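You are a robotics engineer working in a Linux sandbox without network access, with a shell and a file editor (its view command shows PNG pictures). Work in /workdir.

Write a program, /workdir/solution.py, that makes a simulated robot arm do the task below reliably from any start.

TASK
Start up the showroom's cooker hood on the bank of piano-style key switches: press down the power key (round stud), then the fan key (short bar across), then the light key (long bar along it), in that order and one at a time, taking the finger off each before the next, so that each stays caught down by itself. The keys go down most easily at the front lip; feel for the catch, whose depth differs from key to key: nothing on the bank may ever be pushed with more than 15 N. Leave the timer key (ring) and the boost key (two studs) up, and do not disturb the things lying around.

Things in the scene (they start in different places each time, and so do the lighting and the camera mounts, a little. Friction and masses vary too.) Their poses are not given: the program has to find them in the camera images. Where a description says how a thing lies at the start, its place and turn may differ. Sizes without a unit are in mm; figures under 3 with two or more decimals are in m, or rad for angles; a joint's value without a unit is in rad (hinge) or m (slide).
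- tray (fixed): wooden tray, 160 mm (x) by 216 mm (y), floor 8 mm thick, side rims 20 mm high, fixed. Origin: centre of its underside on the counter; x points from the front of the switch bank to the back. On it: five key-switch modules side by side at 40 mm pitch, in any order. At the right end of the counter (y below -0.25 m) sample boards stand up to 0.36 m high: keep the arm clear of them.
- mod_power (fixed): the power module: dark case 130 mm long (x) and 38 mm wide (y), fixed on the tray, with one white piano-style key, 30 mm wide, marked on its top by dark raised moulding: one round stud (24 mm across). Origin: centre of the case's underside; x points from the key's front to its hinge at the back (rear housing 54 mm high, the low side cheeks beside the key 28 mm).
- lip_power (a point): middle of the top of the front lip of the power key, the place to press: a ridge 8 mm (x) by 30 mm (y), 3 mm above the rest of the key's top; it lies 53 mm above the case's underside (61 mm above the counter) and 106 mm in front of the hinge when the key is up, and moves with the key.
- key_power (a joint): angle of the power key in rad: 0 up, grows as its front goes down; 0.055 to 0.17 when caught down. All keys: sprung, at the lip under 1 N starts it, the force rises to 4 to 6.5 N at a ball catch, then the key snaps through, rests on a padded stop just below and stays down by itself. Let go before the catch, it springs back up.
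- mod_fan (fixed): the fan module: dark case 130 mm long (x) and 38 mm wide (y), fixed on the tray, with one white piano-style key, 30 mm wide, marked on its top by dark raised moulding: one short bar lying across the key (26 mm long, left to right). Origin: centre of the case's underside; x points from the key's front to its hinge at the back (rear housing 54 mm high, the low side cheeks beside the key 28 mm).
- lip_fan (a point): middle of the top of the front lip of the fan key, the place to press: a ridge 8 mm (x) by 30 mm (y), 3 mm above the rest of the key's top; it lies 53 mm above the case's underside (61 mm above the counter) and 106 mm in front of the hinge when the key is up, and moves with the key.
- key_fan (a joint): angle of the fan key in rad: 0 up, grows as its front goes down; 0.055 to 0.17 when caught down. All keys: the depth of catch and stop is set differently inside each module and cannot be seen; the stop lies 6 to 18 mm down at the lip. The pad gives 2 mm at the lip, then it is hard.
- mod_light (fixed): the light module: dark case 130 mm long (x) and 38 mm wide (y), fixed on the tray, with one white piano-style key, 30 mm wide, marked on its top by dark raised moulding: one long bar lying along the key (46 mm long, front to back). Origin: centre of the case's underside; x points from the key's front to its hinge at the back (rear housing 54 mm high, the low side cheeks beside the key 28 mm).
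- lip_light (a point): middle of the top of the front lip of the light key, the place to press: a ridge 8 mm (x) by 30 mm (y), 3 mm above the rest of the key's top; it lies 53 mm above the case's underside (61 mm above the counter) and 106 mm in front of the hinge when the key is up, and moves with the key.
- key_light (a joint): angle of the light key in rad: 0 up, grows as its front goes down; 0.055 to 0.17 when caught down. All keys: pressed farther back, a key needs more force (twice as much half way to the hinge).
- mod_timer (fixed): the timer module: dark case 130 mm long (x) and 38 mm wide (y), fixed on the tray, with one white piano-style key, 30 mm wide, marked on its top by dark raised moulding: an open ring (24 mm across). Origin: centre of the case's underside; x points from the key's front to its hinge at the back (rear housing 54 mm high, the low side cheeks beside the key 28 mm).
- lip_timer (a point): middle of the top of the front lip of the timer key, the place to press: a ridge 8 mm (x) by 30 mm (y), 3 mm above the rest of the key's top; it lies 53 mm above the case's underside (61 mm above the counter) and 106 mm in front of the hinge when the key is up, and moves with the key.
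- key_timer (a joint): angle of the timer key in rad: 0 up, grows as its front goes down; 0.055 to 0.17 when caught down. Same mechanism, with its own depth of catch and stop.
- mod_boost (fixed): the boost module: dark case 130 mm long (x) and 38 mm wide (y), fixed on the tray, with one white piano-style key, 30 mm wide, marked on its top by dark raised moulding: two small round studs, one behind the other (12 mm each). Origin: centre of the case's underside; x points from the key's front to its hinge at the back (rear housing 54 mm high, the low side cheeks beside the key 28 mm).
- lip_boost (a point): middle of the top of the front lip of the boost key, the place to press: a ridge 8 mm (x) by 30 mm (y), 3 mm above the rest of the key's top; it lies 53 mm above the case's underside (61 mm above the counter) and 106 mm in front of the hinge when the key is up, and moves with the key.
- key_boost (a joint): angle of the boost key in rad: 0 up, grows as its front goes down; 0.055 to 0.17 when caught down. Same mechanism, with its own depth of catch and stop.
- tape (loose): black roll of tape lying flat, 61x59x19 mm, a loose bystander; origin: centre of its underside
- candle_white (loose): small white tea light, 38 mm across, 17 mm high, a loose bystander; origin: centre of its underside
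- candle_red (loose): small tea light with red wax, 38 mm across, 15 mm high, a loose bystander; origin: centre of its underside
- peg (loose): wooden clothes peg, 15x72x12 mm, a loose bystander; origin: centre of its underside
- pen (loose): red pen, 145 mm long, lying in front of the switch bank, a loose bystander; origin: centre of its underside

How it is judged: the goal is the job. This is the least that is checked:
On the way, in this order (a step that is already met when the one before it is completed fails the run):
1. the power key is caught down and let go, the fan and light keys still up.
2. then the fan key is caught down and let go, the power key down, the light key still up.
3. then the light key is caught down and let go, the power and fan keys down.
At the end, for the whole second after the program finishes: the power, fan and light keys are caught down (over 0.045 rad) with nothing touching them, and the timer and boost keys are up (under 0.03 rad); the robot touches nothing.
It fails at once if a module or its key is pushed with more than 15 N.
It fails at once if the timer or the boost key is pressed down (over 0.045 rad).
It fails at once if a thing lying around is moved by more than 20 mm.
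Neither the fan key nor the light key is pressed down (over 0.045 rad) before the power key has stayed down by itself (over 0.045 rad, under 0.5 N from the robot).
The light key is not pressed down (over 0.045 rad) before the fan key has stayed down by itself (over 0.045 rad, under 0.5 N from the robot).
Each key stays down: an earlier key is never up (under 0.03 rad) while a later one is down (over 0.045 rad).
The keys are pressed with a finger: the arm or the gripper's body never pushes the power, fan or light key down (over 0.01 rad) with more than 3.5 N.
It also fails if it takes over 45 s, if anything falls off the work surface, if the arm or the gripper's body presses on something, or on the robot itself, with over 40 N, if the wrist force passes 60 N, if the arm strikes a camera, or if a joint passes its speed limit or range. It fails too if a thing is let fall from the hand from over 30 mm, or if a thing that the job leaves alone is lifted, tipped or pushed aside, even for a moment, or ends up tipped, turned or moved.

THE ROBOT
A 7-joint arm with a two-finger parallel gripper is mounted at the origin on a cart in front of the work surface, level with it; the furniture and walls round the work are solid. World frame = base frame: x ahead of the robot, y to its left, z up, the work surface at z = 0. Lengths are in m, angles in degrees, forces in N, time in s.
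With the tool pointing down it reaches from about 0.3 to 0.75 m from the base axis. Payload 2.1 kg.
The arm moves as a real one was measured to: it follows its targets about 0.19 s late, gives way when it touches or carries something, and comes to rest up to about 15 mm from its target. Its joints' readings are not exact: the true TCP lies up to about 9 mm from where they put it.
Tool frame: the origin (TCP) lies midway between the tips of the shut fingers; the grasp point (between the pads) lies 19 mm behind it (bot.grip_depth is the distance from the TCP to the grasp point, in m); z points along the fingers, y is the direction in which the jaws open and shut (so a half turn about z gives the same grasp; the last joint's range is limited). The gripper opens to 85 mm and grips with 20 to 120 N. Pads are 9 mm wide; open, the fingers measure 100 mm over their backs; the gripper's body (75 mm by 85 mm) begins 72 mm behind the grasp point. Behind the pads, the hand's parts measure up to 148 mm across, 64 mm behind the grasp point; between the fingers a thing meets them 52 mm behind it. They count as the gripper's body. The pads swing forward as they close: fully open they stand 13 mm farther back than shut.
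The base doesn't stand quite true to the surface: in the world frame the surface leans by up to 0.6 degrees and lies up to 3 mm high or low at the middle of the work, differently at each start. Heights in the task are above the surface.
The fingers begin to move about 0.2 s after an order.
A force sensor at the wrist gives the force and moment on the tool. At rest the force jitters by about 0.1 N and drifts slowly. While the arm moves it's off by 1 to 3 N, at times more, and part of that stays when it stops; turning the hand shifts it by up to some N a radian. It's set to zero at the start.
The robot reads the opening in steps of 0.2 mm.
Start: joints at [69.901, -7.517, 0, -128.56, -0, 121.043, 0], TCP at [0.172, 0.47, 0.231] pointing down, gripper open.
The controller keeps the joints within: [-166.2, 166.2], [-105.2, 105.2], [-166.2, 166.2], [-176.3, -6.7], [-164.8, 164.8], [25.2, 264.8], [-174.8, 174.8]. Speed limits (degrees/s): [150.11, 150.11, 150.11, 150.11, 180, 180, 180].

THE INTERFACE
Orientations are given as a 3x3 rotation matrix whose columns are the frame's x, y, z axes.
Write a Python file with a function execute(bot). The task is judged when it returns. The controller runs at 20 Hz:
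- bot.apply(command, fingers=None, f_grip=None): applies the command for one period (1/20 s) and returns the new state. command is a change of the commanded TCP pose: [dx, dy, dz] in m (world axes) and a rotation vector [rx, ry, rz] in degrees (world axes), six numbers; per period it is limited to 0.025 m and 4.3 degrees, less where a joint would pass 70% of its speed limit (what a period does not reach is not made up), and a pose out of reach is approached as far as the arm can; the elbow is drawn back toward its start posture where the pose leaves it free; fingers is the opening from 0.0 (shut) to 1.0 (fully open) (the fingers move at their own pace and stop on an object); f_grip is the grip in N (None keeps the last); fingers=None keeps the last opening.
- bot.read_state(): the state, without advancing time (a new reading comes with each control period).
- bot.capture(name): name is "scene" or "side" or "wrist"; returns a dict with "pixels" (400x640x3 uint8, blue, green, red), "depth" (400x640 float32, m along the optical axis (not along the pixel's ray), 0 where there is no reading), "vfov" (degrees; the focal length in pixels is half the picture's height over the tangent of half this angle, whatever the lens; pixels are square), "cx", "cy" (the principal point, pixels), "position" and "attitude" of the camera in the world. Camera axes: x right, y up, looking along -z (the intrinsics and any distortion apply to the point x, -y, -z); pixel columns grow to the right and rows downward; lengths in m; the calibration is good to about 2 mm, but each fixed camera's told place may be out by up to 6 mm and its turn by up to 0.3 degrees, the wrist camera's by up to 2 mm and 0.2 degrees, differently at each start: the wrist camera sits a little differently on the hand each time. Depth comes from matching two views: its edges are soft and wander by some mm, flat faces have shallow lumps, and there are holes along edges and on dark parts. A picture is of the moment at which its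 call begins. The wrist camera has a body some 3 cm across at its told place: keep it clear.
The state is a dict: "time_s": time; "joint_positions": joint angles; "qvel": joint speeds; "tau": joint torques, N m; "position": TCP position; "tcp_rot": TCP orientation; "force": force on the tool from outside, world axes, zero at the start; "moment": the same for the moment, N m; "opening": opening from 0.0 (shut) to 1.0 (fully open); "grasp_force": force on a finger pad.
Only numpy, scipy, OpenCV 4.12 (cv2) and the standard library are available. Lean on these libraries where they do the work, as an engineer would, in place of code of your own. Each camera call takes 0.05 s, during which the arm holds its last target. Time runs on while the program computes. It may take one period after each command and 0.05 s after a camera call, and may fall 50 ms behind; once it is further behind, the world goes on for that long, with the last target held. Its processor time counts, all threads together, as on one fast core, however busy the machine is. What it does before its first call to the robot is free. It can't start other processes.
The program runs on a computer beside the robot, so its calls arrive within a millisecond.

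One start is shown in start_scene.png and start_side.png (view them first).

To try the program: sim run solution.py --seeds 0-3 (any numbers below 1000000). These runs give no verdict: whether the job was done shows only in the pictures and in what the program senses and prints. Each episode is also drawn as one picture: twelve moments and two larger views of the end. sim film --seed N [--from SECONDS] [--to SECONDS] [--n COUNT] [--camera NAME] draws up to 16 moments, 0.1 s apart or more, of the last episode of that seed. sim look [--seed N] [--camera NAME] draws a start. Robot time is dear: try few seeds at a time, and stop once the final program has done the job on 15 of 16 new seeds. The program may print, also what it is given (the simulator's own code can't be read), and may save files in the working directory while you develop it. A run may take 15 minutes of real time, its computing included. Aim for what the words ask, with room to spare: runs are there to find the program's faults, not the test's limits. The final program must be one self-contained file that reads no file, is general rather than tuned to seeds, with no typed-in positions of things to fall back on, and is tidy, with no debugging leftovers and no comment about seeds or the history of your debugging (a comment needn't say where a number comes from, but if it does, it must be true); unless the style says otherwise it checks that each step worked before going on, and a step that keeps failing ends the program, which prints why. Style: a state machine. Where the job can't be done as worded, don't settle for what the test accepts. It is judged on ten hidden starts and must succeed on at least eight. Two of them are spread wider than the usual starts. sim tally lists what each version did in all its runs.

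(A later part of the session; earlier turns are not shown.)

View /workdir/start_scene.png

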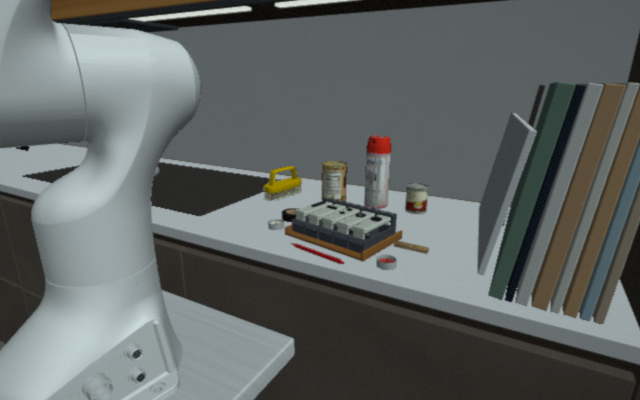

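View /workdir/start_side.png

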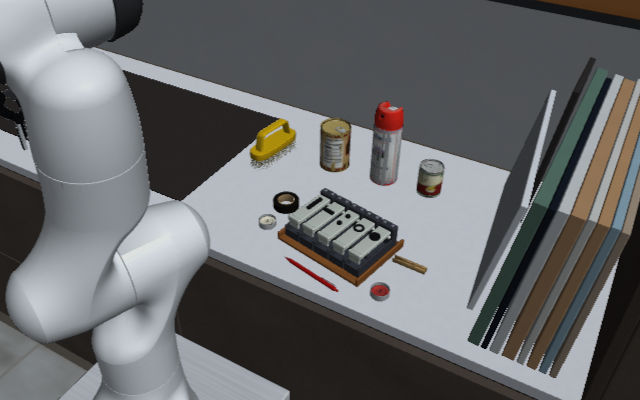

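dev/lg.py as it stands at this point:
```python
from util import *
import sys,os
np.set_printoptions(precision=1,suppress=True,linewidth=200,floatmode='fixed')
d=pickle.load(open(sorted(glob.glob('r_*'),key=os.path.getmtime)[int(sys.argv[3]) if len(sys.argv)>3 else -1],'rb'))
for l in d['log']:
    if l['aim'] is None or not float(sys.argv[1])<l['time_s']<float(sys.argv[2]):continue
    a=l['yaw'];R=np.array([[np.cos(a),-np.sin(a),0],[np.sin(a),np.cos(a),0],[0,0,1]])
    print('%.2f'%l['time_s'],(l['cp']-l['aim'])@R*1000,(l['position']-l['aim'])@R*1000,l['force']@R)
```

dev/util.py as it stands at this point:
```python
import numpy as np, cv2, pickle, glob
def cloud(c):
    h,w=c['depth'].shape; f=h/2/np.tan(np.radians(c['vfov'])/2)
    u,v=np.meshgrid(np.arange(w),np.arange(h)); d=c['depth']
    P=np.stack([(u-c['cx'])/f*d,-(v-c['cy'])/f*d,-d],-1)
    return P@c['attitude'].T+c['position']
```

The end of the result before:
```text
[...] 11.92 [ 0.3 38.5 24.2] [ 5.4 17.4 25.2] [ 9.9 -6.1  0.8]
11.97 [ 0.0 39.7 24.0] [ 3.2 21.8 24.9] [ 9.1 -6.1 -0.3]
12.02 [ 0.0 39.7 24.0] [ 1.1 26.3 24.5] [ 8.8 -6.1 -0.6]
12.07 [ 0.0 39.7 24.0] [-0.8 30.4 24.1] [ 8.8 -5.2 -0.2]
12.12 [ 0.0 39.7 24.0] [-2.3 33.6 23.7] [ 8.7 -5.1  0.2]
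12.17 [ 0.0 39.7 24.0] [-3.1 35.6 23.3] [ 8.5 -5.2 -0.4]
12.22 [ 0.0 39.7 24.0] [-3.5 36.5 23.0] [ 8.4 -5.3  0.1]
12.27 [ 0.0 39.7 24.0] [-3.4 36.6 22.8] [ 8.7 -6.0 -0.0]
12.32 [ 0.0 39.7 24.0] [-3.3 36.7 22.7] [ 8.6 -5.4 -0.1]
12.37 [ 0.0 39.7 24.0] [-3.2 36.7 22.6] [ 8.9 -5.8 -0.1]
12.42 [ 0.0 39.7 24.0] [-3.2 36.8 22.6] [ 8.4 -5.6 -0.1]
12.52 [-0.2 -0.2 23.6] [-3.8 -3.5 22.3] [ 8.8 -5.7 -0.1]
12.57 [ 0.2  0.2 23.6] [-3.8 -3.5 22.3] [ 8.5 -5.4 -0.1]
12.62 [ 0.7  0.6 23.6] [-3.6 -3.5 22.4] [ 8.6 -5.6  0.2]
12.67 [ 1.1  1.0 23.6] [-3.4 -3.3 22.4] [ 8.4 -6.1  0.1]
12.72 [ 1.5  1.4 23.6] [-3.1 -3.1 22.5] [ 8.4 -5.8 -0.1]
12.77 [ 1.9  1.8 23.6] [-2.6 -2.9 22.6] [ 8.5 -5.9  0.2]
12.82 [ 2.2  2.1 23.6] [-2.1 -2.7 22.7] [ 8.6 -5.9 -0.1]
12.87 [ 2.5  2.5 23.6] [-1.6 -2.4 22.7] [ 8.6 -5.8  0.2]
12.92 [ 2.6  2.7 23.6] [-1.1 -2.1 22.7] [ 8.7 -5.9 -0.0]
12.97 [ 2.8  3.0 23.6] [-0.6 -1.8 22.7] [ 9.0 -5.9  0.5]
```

```bash
cd /workdir/dev; python3 lg.py 13 28 | awk 'NR%2==0'; cat > j.py <<'E'
from util import *
from scipy.spatial.transform import Rotation as Rot
np.set_printoptions(precision=2,suppress=True,linewidth=200,floatmode='fixed')
def jac(q,p):
    a=[0,0,0,.0825,-.0825,0,.088];dd=[.333,0,.316,0,.384,0,0];al=np.array([0,-1,1,1,-1,1,1])*np.pi/2;T=np.eye(4);J=[]
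    for i in range(7):
        c,s,ca,sa=np.cos(q[i]),np.sin(q[i]),np.cos(al[i]),np.sin(al[i])
        T=T@np.array([[c,-s,0,a[i]],[s*ca,c*ca,-sa,-sa*dd[i]],[s*sa,c*sa,ca,ca*dd[i]],[0,0,0,1]]);J.append(np.r_[np.cross(T[:3,2],p-T[:3,3]),T[:3,2]])
    return np.array(J).T
d=pickle.load(open(glob.glob('r_*')[0],'rb'))
for l in d['log'][85:250:4]:
    R=Rot.from_euler('ZYX',[l['yaw'],0,np.pi]);J=jac(np.radians(l['joint_positions']),l['position'])
    e=np.r_[l['cp']-l['position'],(R*Rot.from_matrix(l['tcp_rot']).inv()).as_rotvec()]
    print('%.2f'%l['time_s'],l['joint_positions'],np.degrees(np.linalg.pinv(J)@e))
print(J)
E
python3 j.py
```

View /workdir/pics/film_4_0.png

```text
13.07 [ 2.9  3.4 23.6] [ 0.2 -1.4 22.6] [ 9.0 -5.4  0.1]
13.17 [ 2.8  3.7 23.6] [ 0.8 -1.1 22.4] [ 8.6 -5.6  0.3]
13.27 [ 2.6  4.0 23.6] [ 1.2 -0.9 22.3] [ 8.5 -5.6  0.0]
13.37 [ 2.3  4.2 23.6] [ 1.3 -0.8 22.2] [ 8.6 -5.7  0.1]
13.47 [ 2.0  4.3 23.6] [ 1.2 -0.6 22.1] [ 8.5 -5.6  0.1]
13.57 [ 1.8  4.4 23.6] [ 1.0 -0.3 22.1] [ 8.4 -5.8  0.1]
13.67 [ 1.8  4.4 23.6] [ 0.9  0.0 22.1] [ 8.8 -5.7  0.0]
13.77 [ 1.7  4.4 22.1] [ 0.8  0.2 22.1] [ 8.6 -5.8  0.3]
13.87 [ 1.6  4.3 19.1] [ 0.7  0.3 22.0] [ 8.6 -5.9  0.4]
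13.97 [ 1.4  4.3 16.1] [ 0.2  0.1 21.0] [ 8.3 -6.0  0.8]
14.07 [ 1.4  4.3 13.1] [-0.7 -0.3 18.9] [ 8.6 -5.2  0.6]
14.17 [ 1.7  4.4 10.1] [-2.0 -0.9 16.1] [ 8.4 -5.3  0.5]
14.27 [2.2 4.6 7.2] [-3.0 -1.4 13.1] [ 8.7 -6.4  0.0]
14.37 [2.9 5.0 4.8] [-3.2 -1.4 10.2] [ 8.5 -5.8  0.1]
14.47 [3.7 5.3 3.2] [-3.1 -1.3  7.3] [ 8.9 -5.7  0.2]
14.57 [4.4 5.6 2.3] [-2.8 -1.1  4.9] [ 8.9 -6.0  0.2]
14.67 [5.1 5.8 1.5] [-2.2 -0.8  3.1] [ 8.7 -5.9  0.0]
14.77 [5.6 6.0 0.7] [-1.5 -0.4  2.0] [ 8.7 -5.5  0.2]
14.87 [ 5.9  6.1 -0.1] [-0.8  0.0  1.3] [ 8.5 -5.8 -0.4]
14.97 [ 6.0  6.0 -0.9] [-0.2  0.3  0.7] [ 8.6 -5.8  0.2]
15.07 [ 6.1  5.9 -1.7] [ 0.1  0.5 -0.0] [ 8.5 -5.6  0.1]
15.17 [ 6.0  5.8 -2.5] [ 0.0  0.5 -0.7] [ 7.8 -5.6  0.7]
15.27 [ 6.0  5.7 -3.3] [-0.1  0.5 -1.2] [ 8.2 -5.8  0.7]
15.37 [ 6.1  5.5 -4.1] [-0.2  0.5 -1.7] [ 7.9 -5.7  0.6]
15.47 [ 6.1  5.4 -4.9] [-0.4  0.6 -2.3] [ 8.0 -5.8  0.7]
15.57 [ 6.2  5.3 -5.7] [-0.4  0.6 -3.0] [ 8.1 -5.8  0.8]
15.67 [ 6.3  5.1 -6.5] [-0.4  0.6 -3.8] [ 8.2 -5.7  0.6]
15.77 [ 6.4  5.0 -7.3] [-0.4  0.6 -4.6] [ 8.1 -5.8  1.0]
15.87 [ 6.5  4.8 -8.1] [-0.4  0.6 -5.3] [ 7.8 -5.4  0.8]
15.97 [ 6.6  4.7 -8.9] [-0.4  0.6 -6.1] [ 7.8 -5.5  0.7]
16.07 [ 6.7  4.6 -9.7] [-0.4  0.6 -6.9] [ 8.1 -5.8  0.9]
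16.17 [  6.8   4.4 -10.5] [-0.4  0.6 -7.6] [ 7.7 -5.8  1.0]
16.27 [  6.8   4.3 -11.3] [-0.3  0.6 -8.4] [ 7.9 -6.0  1.1]
16.37 [  6.9   4.1 -12.1] [-0.3  0.6 -9.1] [ 7.8 -5.9  1.2]
16.47 [  7.0   4.0 -12.9] [-0.2  0.6 -9.9] [ 7.4 -5.7  1.1]
16.57 [  7.0   3.8 -13.7] [ -0.1   0.6 -10.6] [ 7.6 -5.4  1.2]
16.67 [  7.1   3.7 -14.5] [ -0.1   0.5 -11.3] [ 7.5 -5.4  1.3]
16.77 [  7.1   3.6 -15.3] [ -0.1   0.5 -11.9] [ 6.8 -5.5  2.7]
16.87 [  7.1   3.6 -16.1] [ -0.1   0.5 -11.9] [ 6.8 -5.3  2.7]
16.97 [  7.1   3.6 -16.9] [ -0.1   0.5 -11.9] [ 6.6 -5.6  2.8]
17.07 [  7.1   3.6 -17.7] [ -0.1   0.5 -12.0] [ 6.6 -5.6  3.2]
17.17 [  7.1   3.6 -18.5] [ -0.2   0.5 -12.2] [ 6.3 -5.6  4.0]
17.27 [  7.1   3.6 -19.3] [ -0.2   0.5 -12.2] [ 6.1 -5.6  4.3]
17.37 [  7.1   3.6 -20.1] [ -0.2   0.5 -12.3] [ 6.0 -5.7  4.4]
17.47 [  7.1   3.6 -20.9] [ -0.2   0.6 -12.6] [ 6.1 -5.9  4.6]
17.57 [  7.1   3.6 -21.7] [ -0.3   0.5 -13.1] [ 5.6 -5.3  3.6]
17.67 [  7.1   3.6 -22.5] [ -0.4   0.5 -14.3] [ 5.7 -5.7  3.3]
17.77 [  7.1   3.6 -23.3] [ -0.6   0.6 -16.2] [ 6.8 -5.7  1.4]
17.87 [  7.1   3.6 -24.1] [ -0.1   0.5 -18.9] [ 6.2 -4.9  4.4]
17.97 [  7.1   3.6 -24.9] [ -0.1   0.6 -19.4] [ 5.6 -6.1  5.9]
18.07 [  7.1   3.6 -25.7] [ -0.1   0.6 -19.4] [ 5.6 -5.8  5.9]
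18.17 [  7.1   3.6 -26.5] [ -0.1   0.6 -19.4] [ 5.8 -5.8  5.6]
18.27 [  7.1   3.6 -27.3] [ -0.1   0.6 -19.4] [ 5.7 -5.9  5.6]
18.37 [  7.1   3.6 -28.1] [ -0.1   0.6 -19.4] [ 5.8 -6.1  5.8]
18.47 [  7.1   3.6 -28.9] [ -0.1   0.6 -19.5] [ 5.8 -6.1  5.7]
18.57 [  7.1   3.6 -29.7] [ -0.2   0.6 -19.7] [ 5.3 -6.0  6.6]
18.67 [  7.1   3.6 -30.5] [ -0.2   0.6 -19.8] [ 5.2 -6.3  6.9]
18.77 [  7.1   3.6 -31.3] [ -0.2   0.6 -20.0] [ 5.0 -6.3  7.4]
18.87 [  7.1   3.6 -32.1] [ -0.2   0.7 -20.2] [ 5.0 -6.2  7.8]
18.97 [  7.1   3.6 -32.9] [ -0.2   0.7 -20.3] [ 4.6 -6.3  8.2]
19.07 [  7.1   3.6 -27.6] [ -0.2   0.7 -20.4] [ 4.8 -6.5  8.4]
19.17 [  7.1   3.6 -18.2] [ -0.2   0.7 -20.4] [ 4.9 -6.3  8.4]
19.27 [ 7.1  3.6 -3.5] [  0.1   0.8 -19.8] [ 2.6 -7.5  6.2]
19.37 [ 7.1  3.6 12.3] [  1.4   1.3 -17.0] [ 8.2 -6.0 -1.4]
19.47 [ 7.1  3.6 24.9] [ 5.7  2.5 -9.8] [ 8.0 -6.3 -1.1]
19.57 [ 7.1  3.6 30.0] [8.9 3.4 1.7] [ 9.3 -6.1 -0.4]
19.67 [ 7.1  3.6 30.0] [10.9  4.1 14.2] [ 8.5 -5.2 -0.3]
19.77 [ 7.1  3.6 30.0] [11.4  4.3 22.7] [ 8.8 -6.0  1.0]
19.87 [ 7.1  3.6 30.0] [11.4  4.2 26.1] [ 8.7 -6.4  0.4]
19.97 [ 7.1  3.6 30.0] [11.1  4.1 26.3] [ 8.9 -6.0  0.3]
20.12 [ 7.0  2.4 29.9] [10.9  3.9 26.2] [ 8.6 -5.7  0.2]
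20.22 [ 6.2 -6.2 29.3] [10.9  3.8 26.2] [ 8.4 -5.6  0.2]
20.32 [  5.0 -20.6  28.3] [11.2  1.9 25.8] [ 8.9 -4.8  0.4]
20.42 [  3.5 -37.8  27.0] [10.8 -5.0 23.8] [ 8.8 -4.5  0.1]
20.52 [  2.1 -55.1  25.8] [  9.7 -18.2  21.1] [ 8.0 -5.8  0.2]
20.62 [  0.8 -69.5  24.7] [  8.3 -36.3  19.1] [ 9.6 -5.4 -0.9]
20.72 [  0.1 -78.1  24.1] [  7.3 -55.1  18.2] [ 8.8 -7.2 -1.6]
20.82 [ -0.0 -79.3  24.0] [  6.2 -70.5  18.0] [ 8.5 -7.4 -0.7]
20.92 [ -0.0 -79.3  24.0] [  4.6 -79.0  18.3] [ 8.4 -7.5 -0.9]
21.02 [ -0.0 -79.3  24.0] [  3.2 -80.9  18.9] [ 8.2 -5.8  0.1]
21.12 [ -0.0 -79.3  24.0] [  2.4 -80.9  19.3] [ 8.7 -5.6 -0.2]
21.22 [ -0.0 -79.3  24.0] [  2.2 -80.7  19.5] [ 9.1 -5.9  0.1]
21.37 [ 0.6  1.0 24.7] [ 3.6 -0.2 20.1] [ 8.7 -5.8 -0.0]
21.47 [-0.2  1.0 24.7] [ 3.3  0.0 20.0] [ 8.7 -6.0 -0.1]
21.57 [-1.0  1.0 24.7] [ 2.7  0.3 19.7] [ 8.8 -5.4 -0.3]
21.67 [-1.6  0.9 24.7] [ 2.0  0.6 19.5] [ 8.7 -5.6 -0.4]
21.77 [-2.0  0.8 24.7] [ 1.2  0.8 19.5] [ 8.8 -5.3  0.2]
21.87 [-2.1  0.7 24.7] [ 0.5  0.9 19.5] [ 8.9 -5.7  0.2]
21.97 [-2.1  0.7 24.7] [-0.1  1.0 19.6] [ 8.7 -5.8  0.1]
22.07 [-2.1  0.5 23.2] [-0.3  1.1 19.7] [ 9.0 -5.7  0.2]
22.17 [-2.0  0.3 20.2] [-0.4  1.0 19.6] [ 8.7 -5.7 -0.1]
22.27 [-1.9  0.0 17.2] [-0.6  0.8 18.9] [ 8.8 -5.6  0.4]
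22.37 [-1.7 -0.1 14.2] [-1.3  0.3 17.7] [ 8.5 -5.2  0.1]
22.47 [-1.4 -0.2 11.2] [-2.1 -0.2 16.3] [ 8.3 -5.8 -0.1]
22.57 [-0.8 -0.1  8.2] [-2.7 -0.6 14.6] [ 8.6 -5.9  0.4]
22.67 [-0.2  0.1  5.4] [-2.9 -0.8 12.5] [ 8.5 -6.1  0.2]
22.77 [0.5 0.3 3.2] [-2.7 -0.9  9.8] [ 8.6 -6.1  0.4]
22.87 [1.2 0.5 1.7] [-2.4 -0.8  7.0] [ 9.1 -4.9 -0.1]
22.97 [1.7 0.7 0.8] [-2.2 -0.9  4.3] [ 8.1 -6.2 -0.3]
23.07 [ 2.2  0.9 -0.0] [-2.1 -0.9  2.3] [ 8.3 -6.2  0.4]
23.17 [ 2.7  1.1 -0.8] [-2.0 -0.8  1.0] [ 8.5 -5.9 -0.1]
23.27 [ 3.2  1.3 -1.6] [-1.9 -0.7  0.2] [ 8.6 -5.9  0.1]
23.37 [ 3.7  1.5 -2.4] [-2.0 -0.7 -0.3] [ 8.3 -5.8  0.9]
23.47 [ 4.1  1.6 -3.2] [-2.1 -0.7 -0.7] [ 8.1 -6.3  0.7]
23.57 [ 4.6  1.8 -4.0] [-2.2 -0.7 -1.3] [ 8.2 -5.9  0.8]
23.67 [ 5.2  2.0 -4.8] [-2.2 -0.6 -2.0] [ 7.5 -6.2  0.6]
23.77 [ 5.7  2.1 -5.6] [-2.1 -0.6 -2.8] [ 7.8 -5.8  1.1]
23.87 [ 6.2  2.3 -6.4] [-2.1 -0.5 -3.7] [ 7.7 -5.9  0.9]
23.97 [ 6.7  2.4 -7.2] [-2.0 -0.5 -4.6] [ 8.0 -5.9  0.9]
24.07 [ 7.2  2.5 -8.0] [-2.0 -0.4 -5.4] [ 7.4 -5.8  0.7]
24.17 [ 7.6  2.6 -8.8] [-1.8 -0.4 -6.2] [ 7.7 -5.9  1.0]
24.27 [ 8.1  2.7 -9.6] [-1.5 -0.3 -6.9] [ 7.9 -5.9  1.2]
24.37 [  8.4   2.8 -10.4] [-1.1 -0.2 -7.7] [ 7.5 -5.9  1.1]
24.47 [  8.7   2.8 -11.2] [-0.9 -0.2 -8.4] [ 6.8 -6.3  2.4]
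24.57 [  8.7   2.8 -12.0] [-0.9 -0.1 -8.6] [ 6.3 -6.4  3.4]
24.67 [  8.7   2.8 -12.8] [-0.9 -0.1 -8.7] [ 6.3 -6.5  3.3]
24.77 [  8.7   2.8 -13.6] [-1.0 -0.1 -8.7] [ 6.4 -6.5  3.3]
24.87 [  8.7   2.8 -14.4] [-1.0 -0.1 -8.9] [ 6.4 -6.5  4.1]
24.97 [  8.7   2.8 -15.2] [-1.0 -0.1 -8.9] [ 6.1 -6.4  4.7]
25.07 [  8.7   2.8 -16.0] [-1.0 -0.1 -9.1] [ 6.2 -6.3  4.5]
25.17 [  8.7   2.8 -16.8] [-1.1 -0.1 -9.6] [ 6.1 -6.5  4.3]
25.27 [  8.7   2.8 -17.6] [ -1.3  -0.1 -10.6] [ 6.5 -6.8  3.2]
25.37 [  8.7   2.8 -18.4] [ -1.5  -0.1 -12.4] [ 6.9 -6.2  1.9]
25.47 [  8.7   2.8 -19.2] [ -0.5   0.1 -14.6] [ 6.6 -5.5  2.9]
25.57 [  8.7   2.8 -20.0] [ -0.7   0.2 -15.7] [ 6.1 -6.8  4.9]
25.67 [  8.7   2.8 -20.8] [ -0.7   0.2 -15.6] [ 5.7 -6.7  5.1]
25.77 [  8.7   2.8 -21.6] [ -0.7   0.2 -15.6] [ 5.6 -6.7  5.3]
25.87 [  8.7   2.8 -22.4] [ -0.7   0.2 -15.7] [ 5.5 -6.7  5.3]
25.97 [  8.7   2.8 -23.2] [ -0.7   0.2 -15.7] [ 5.7 -6.6  5.6]
26.07 [  8.7   2.8 -24.0] [ -0.7   0.2 -15.9] [ 5.8 -6.7  6.1]
26.17 [  8.7   2.8 -24.8] [ -0.7   0.2 -16.1] [ 5.5 -6.7  6.4]
26.27 [  8.7   2.8 -25.6] [ -0.8   0.2 -16.2] [ 5.4 -6.8  6.8]
26.37 [  8.7   2.8 -26.4] [ -0.8   0.2 -16.4] [ 5.3 -7.1  7.3]
26.47 [  8.7   2.8 -27.2] [ -0.8   0.2 -16.6] [ 5.2 -6.8  7.8]
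26.57 [  8.7   2.8 -28.0] [ -0.8   0.2 -16.7] [ 4.8 -7.1  8.2]
26.67 [  8.7   2.8 -22.8] [ -0.8   0.2 -16.9] [ 4.8 -6.9  8.3]
26.77 [  8.7   2.8 -14.2] [ -0.8   0.2 -16.8] [ 4.3 -7.3  8.2]
26.87 [ 8.7  2.8 -0.7] [ -0.5   0.3 -16.4] [ 2.4 -7.9  6.7]
26.97 [ 8.7  2.8 13.8] [  0.7   0.6 -13.7] [ 7.8 -6.5 -0.2]
27.07 [ 8.7  2.8 25.3] [ 5.6  2.0 -6.9] [ 9.5 -5.6 -0.6]
27.17 [ 8.7  2.8 30.0] [9.4 3.1 3.7] [ 8.7 -6.6  0.1]
27.27 [ 8.7  2.8 30.0] [11.7  3.9 14.9] [ 9.5 -5.7  0.5]
27.37 [ 8.7  2.8 30.0] [12.3  4.2 22.5] [ 8.6 -5.8  0.3]
27.47 [ 8.7  2.8 30.0] [12.2  4.3 25.6] [ 8.5 -5.6  0.9]
27.57 [ 8.7  2.8 30.0] [11.9  4.2 25.8] [ 8.7 -5.8  0.3]
27.72 [ 8.5  4.1 30.4] [11.7  4.1 25.8] [ 8.7 -5.8  0.0]
27.82 [ 7.3 13.2 33.1] [11.5  4.3 25.8] [ 8.9 -6.0  0.2]
27.92 [ 5.3 28.1 37.5] [10.7  6.5 25.8] [ 9.6 -6.9 -0.3]
4.52 [  12.48    3.48  -12.07 -139.13   -1.22  144.07   25.66] [-0.33  0.39  0.19  0.39  2.65 -1.52 -3.08]
4.72 [  11.40    4.09  -11.32 -139.13   -0.49  143.78   24.60] [-0.10 -0.22  0.28  0.40  1.75 -1.25 -1.90]
4.97 [  10.67    4.09  -10.28 -139.13   -0.46  143.75   24.60] [-0.22 -0.26  0.13  0.36  1.62 -1.20 -1.78]
5.17 [  10.12    4.09   -9.72 -139.13   -0.46  143.75   24.60] [-0.16 -0.40  0.16  0.18  1.51 -1.15 -1.59]
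5.37 [   9.55    4.09   -9.07 -139.13   -0.46  143.73   24.60] [-0.14 -0.54  0.15  0.00  1.40 -1.09 -1.43]
5.57 [   9.01    4.09   -8.45 -139.13   -0.46  143.71   24.60] [-0.16 -0.67  0.11 -0.16  1.31 -1.03 -1.33]
5.77 [   8.48    4.09   -7.89 -139.13   -0.46  143.70   24.60] [-0.17 -0.79  0.08 -0.32  1.23 -0.98 -1.27]
5.97 [   7.96    4.09   -7.39 -139.13   -0.46  143.68   24.60] [-0.16 -0.90  0.07 -0.46  1.16 -0.92 -1.24]
6.17 [   7.48    4.09   -6.93 -139.17   -0.46  143.68   24.60] [-0.16 -1.00  0.07 -0.55  1.09 -0.89 -1.21]
6.37 [   7.03    4.09   -6.50 -139.22   -0.46  143.68   24.60] [-0.15 -1.00  0.07 -0.50  1.05 -0.89 -1.18]
6.57 [   6.62    4.09   -6.09 -139.28   -0.46  143.68   24.60] [-0.16 -0.28  0.08 -0.63  1.13  0.02 -1.24]
6.77 [   6.22    4.11   -5.70 -139.60   -0.46  143.68   24.60] [-0.18  0.53  0.09 -0.34  1.22  0.89 -1.32]
6.97 [   5.85    4.54   -5.34 -139.70   -0.46  143.74   24.60] [-0.20  1.18  0.12  0.04  1.32  1.62 -1.40]
7.17 [   5.49    5.37   -4.99 -139.70   -0.46  144.45   24.60] [-0.24  1.32  0.17  0.52  1.41  1.41 -1.47]
7.37 [   5.17    6.14   -4.66 -139.70   -0.46  145.18   24.60] [-0.27  1.17  0.21  1.03  1.45  0.78 -1.50]
7.57 [   4.87    6.60   -4.37 -139.52   -0.46  145.48   24.60] [-0.29  1.26  0.23  1.32  1.46  0.57 -1.49]
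7.77 [   4.61    6.94   -4.09 -139.19   -0.46  145.48   24.60] [-0.30  1.37  0.24  1.32  1.44  0.69 -1.47]
7.97 [   4.36    7.30   -3.84 -138.89   -0.46  145.49   24.60] [-0.31  1.35  0.24  1.19  1.41  0.86 -1.45]
8.17 [   4.13    7.66   -3.60 -138.69   -0.46  145.60   24.60] [-0.33  1.27  0.25  1.07  1.37  0.94 -1.43]
8.37 [   3.92    7.80   -3.39 -138.64   -0.46  145.63   24.60] [-0.33  1.34  0.24  1.00  1.34  1.13 -1.40]
8.57 [   3.72    7.81   -3.20 -138.64   -0.46  145.63   24.60] [-0.32  1.54  0.24  0.98  1.30  1.36 -1.37]
8.77 [   3.54    7.84   -3.02 -138.64   -0.46  145.66   24.60] [-0.31  1.72  0.24  0.96  1.27  1.57 -1.35]
8.97 [   3.37    7.89   -2.85 -138.64   -0.46  145.69   24.60] [-0.31  1.88  0.23  0.94  1.23  1.77 -1.32]
9.17 [   3.22    8.24   -2.68 -138.64   -0.46  145.93   24.60] [-0.33  1.74  0.23  0.93  1.20  1.75 -1.30]
9.37 [   3.08    8.80   -2.53 -138.63   -0.46  146.60   24.60] [-0.35  1.40  0.24  0.92  1.18  1.31 -1.29]
9.57 [   2.95    8.80   -2.40 -138.62   -0.46  146.60   24.60] [-0.34  1.61  0.24  0.89  1.16  1.54 -1.27]
9.77 [   2.82    8.81   -2.28 -138.62   -0.46  146.60   24.60] [-0.34  1.82  0.23  0.88  1.13  1.77 -1.25]
9.97 [   2.70    8.84   -2.17 -138.62   -0.46  146.62   24.60] [-0.33  2.00  0.23  0.86  1.11  1.97 -1.23]
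10.17 [   2.59    8.89   -2.06 -138.62   -0.46  146.66   24.60] [-0.33  2.17  0.23  0.85  1.08  2.17 -1.21]
10.37 [   2.49    8.93   -1.97 -138.62   -0.46  146.69   24.60] [-0.32  2.34  0.23  0.84  1.06  2.36 -1.20]
10.57 [   2.40    8.96   -1.88 -138.62   -0.46  146.72   24.60] [-0.31  1.24  0.21  0.91  0.99  1.19 -1.15]
10.77 [   2.33    8.81   -1.82 -138.61   -0.46  146.63   24.60] [-0.27 -1.84  0.16  1.13  0.84 -2.19 -1.07]
10.97 [   2.26    7.90   -1.79 -137.78   -0.46  145.71   24.60] [-0.20 -3.51  0.13  0.68  0.72 -4.21 -1.00]
11.17 [   2.19    5.92   -1.73 -136.97   -0.46  143.34   24.60] [-0.15 -1.52  0.08  0.06  0.69 -2.03 -0.96]
11.37 [   2.13    5.12   -1.66 -136.96   -0.46  142.66   24.60] [-0.14 -0.71  0.06  0.08  0.68 -1.37 -0.94]
11.62 [   2.06    5.12   -1.58 -136.96   -0.46  142.59   24.60] [ 0.14 -0.49  0.27  0.23  0.64 -1.23 -0.41]
11.82 [   2.06    5.12   -1.04 -136.96   -0.46  142.59   24.63] [ 1.23  0.59  1.08  1.01  0.45 -0.94  2.14]
12.02 [   2.56    5.25    0.41 -136.91   -0.46  142.59   26.11] [ 0.74  1.02  0.59  1.42  0.28 -0.84  1.78]
12.22 [   3.30    5.59    0.93 -136.70   -0.46  142.59   27.17] [ 0.05  0.69  0.02  1.24  0.29 -0.84  0.69]
12.42 [   3.31    5.70    0.93 -136.61   -0.46  142.59   27.20] [ 0.05  0.58  0.01  1.15  0.29 -0.85  0.66]
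12.67 [   3.31    5.73    0.93 -136.54   -0.46  142.59   27.20] [ 0.09  0.89  0.05  1.55  0.28 -0.98  0.74]
12.87 [   3.31    5.93    0.93 -136.24   -0.46  142.59   27.22] [ 0.13  0.95  0.08  1.62  0.27 -1.08  0.80]
[[-0.04 -0.24 -0.04  0.55 -0.01  0.30  0.00]
 [ 0.50 -0.01  0.53  0.04  0.11  0.02  0.00]
 [ 0.00 -0.51  0.00  0.39 -0.00  0.09  0.00]
 [ 0.00 -0.06  0.10  0.07  0.61  0.08  0.01]
 [ 0.00  1.00  0.01 -1.00  0.05 -1.00 -0.00]
 [ 1.00  0.00  0.99 -0.00 -0.79  0.00 -1.00]]
```

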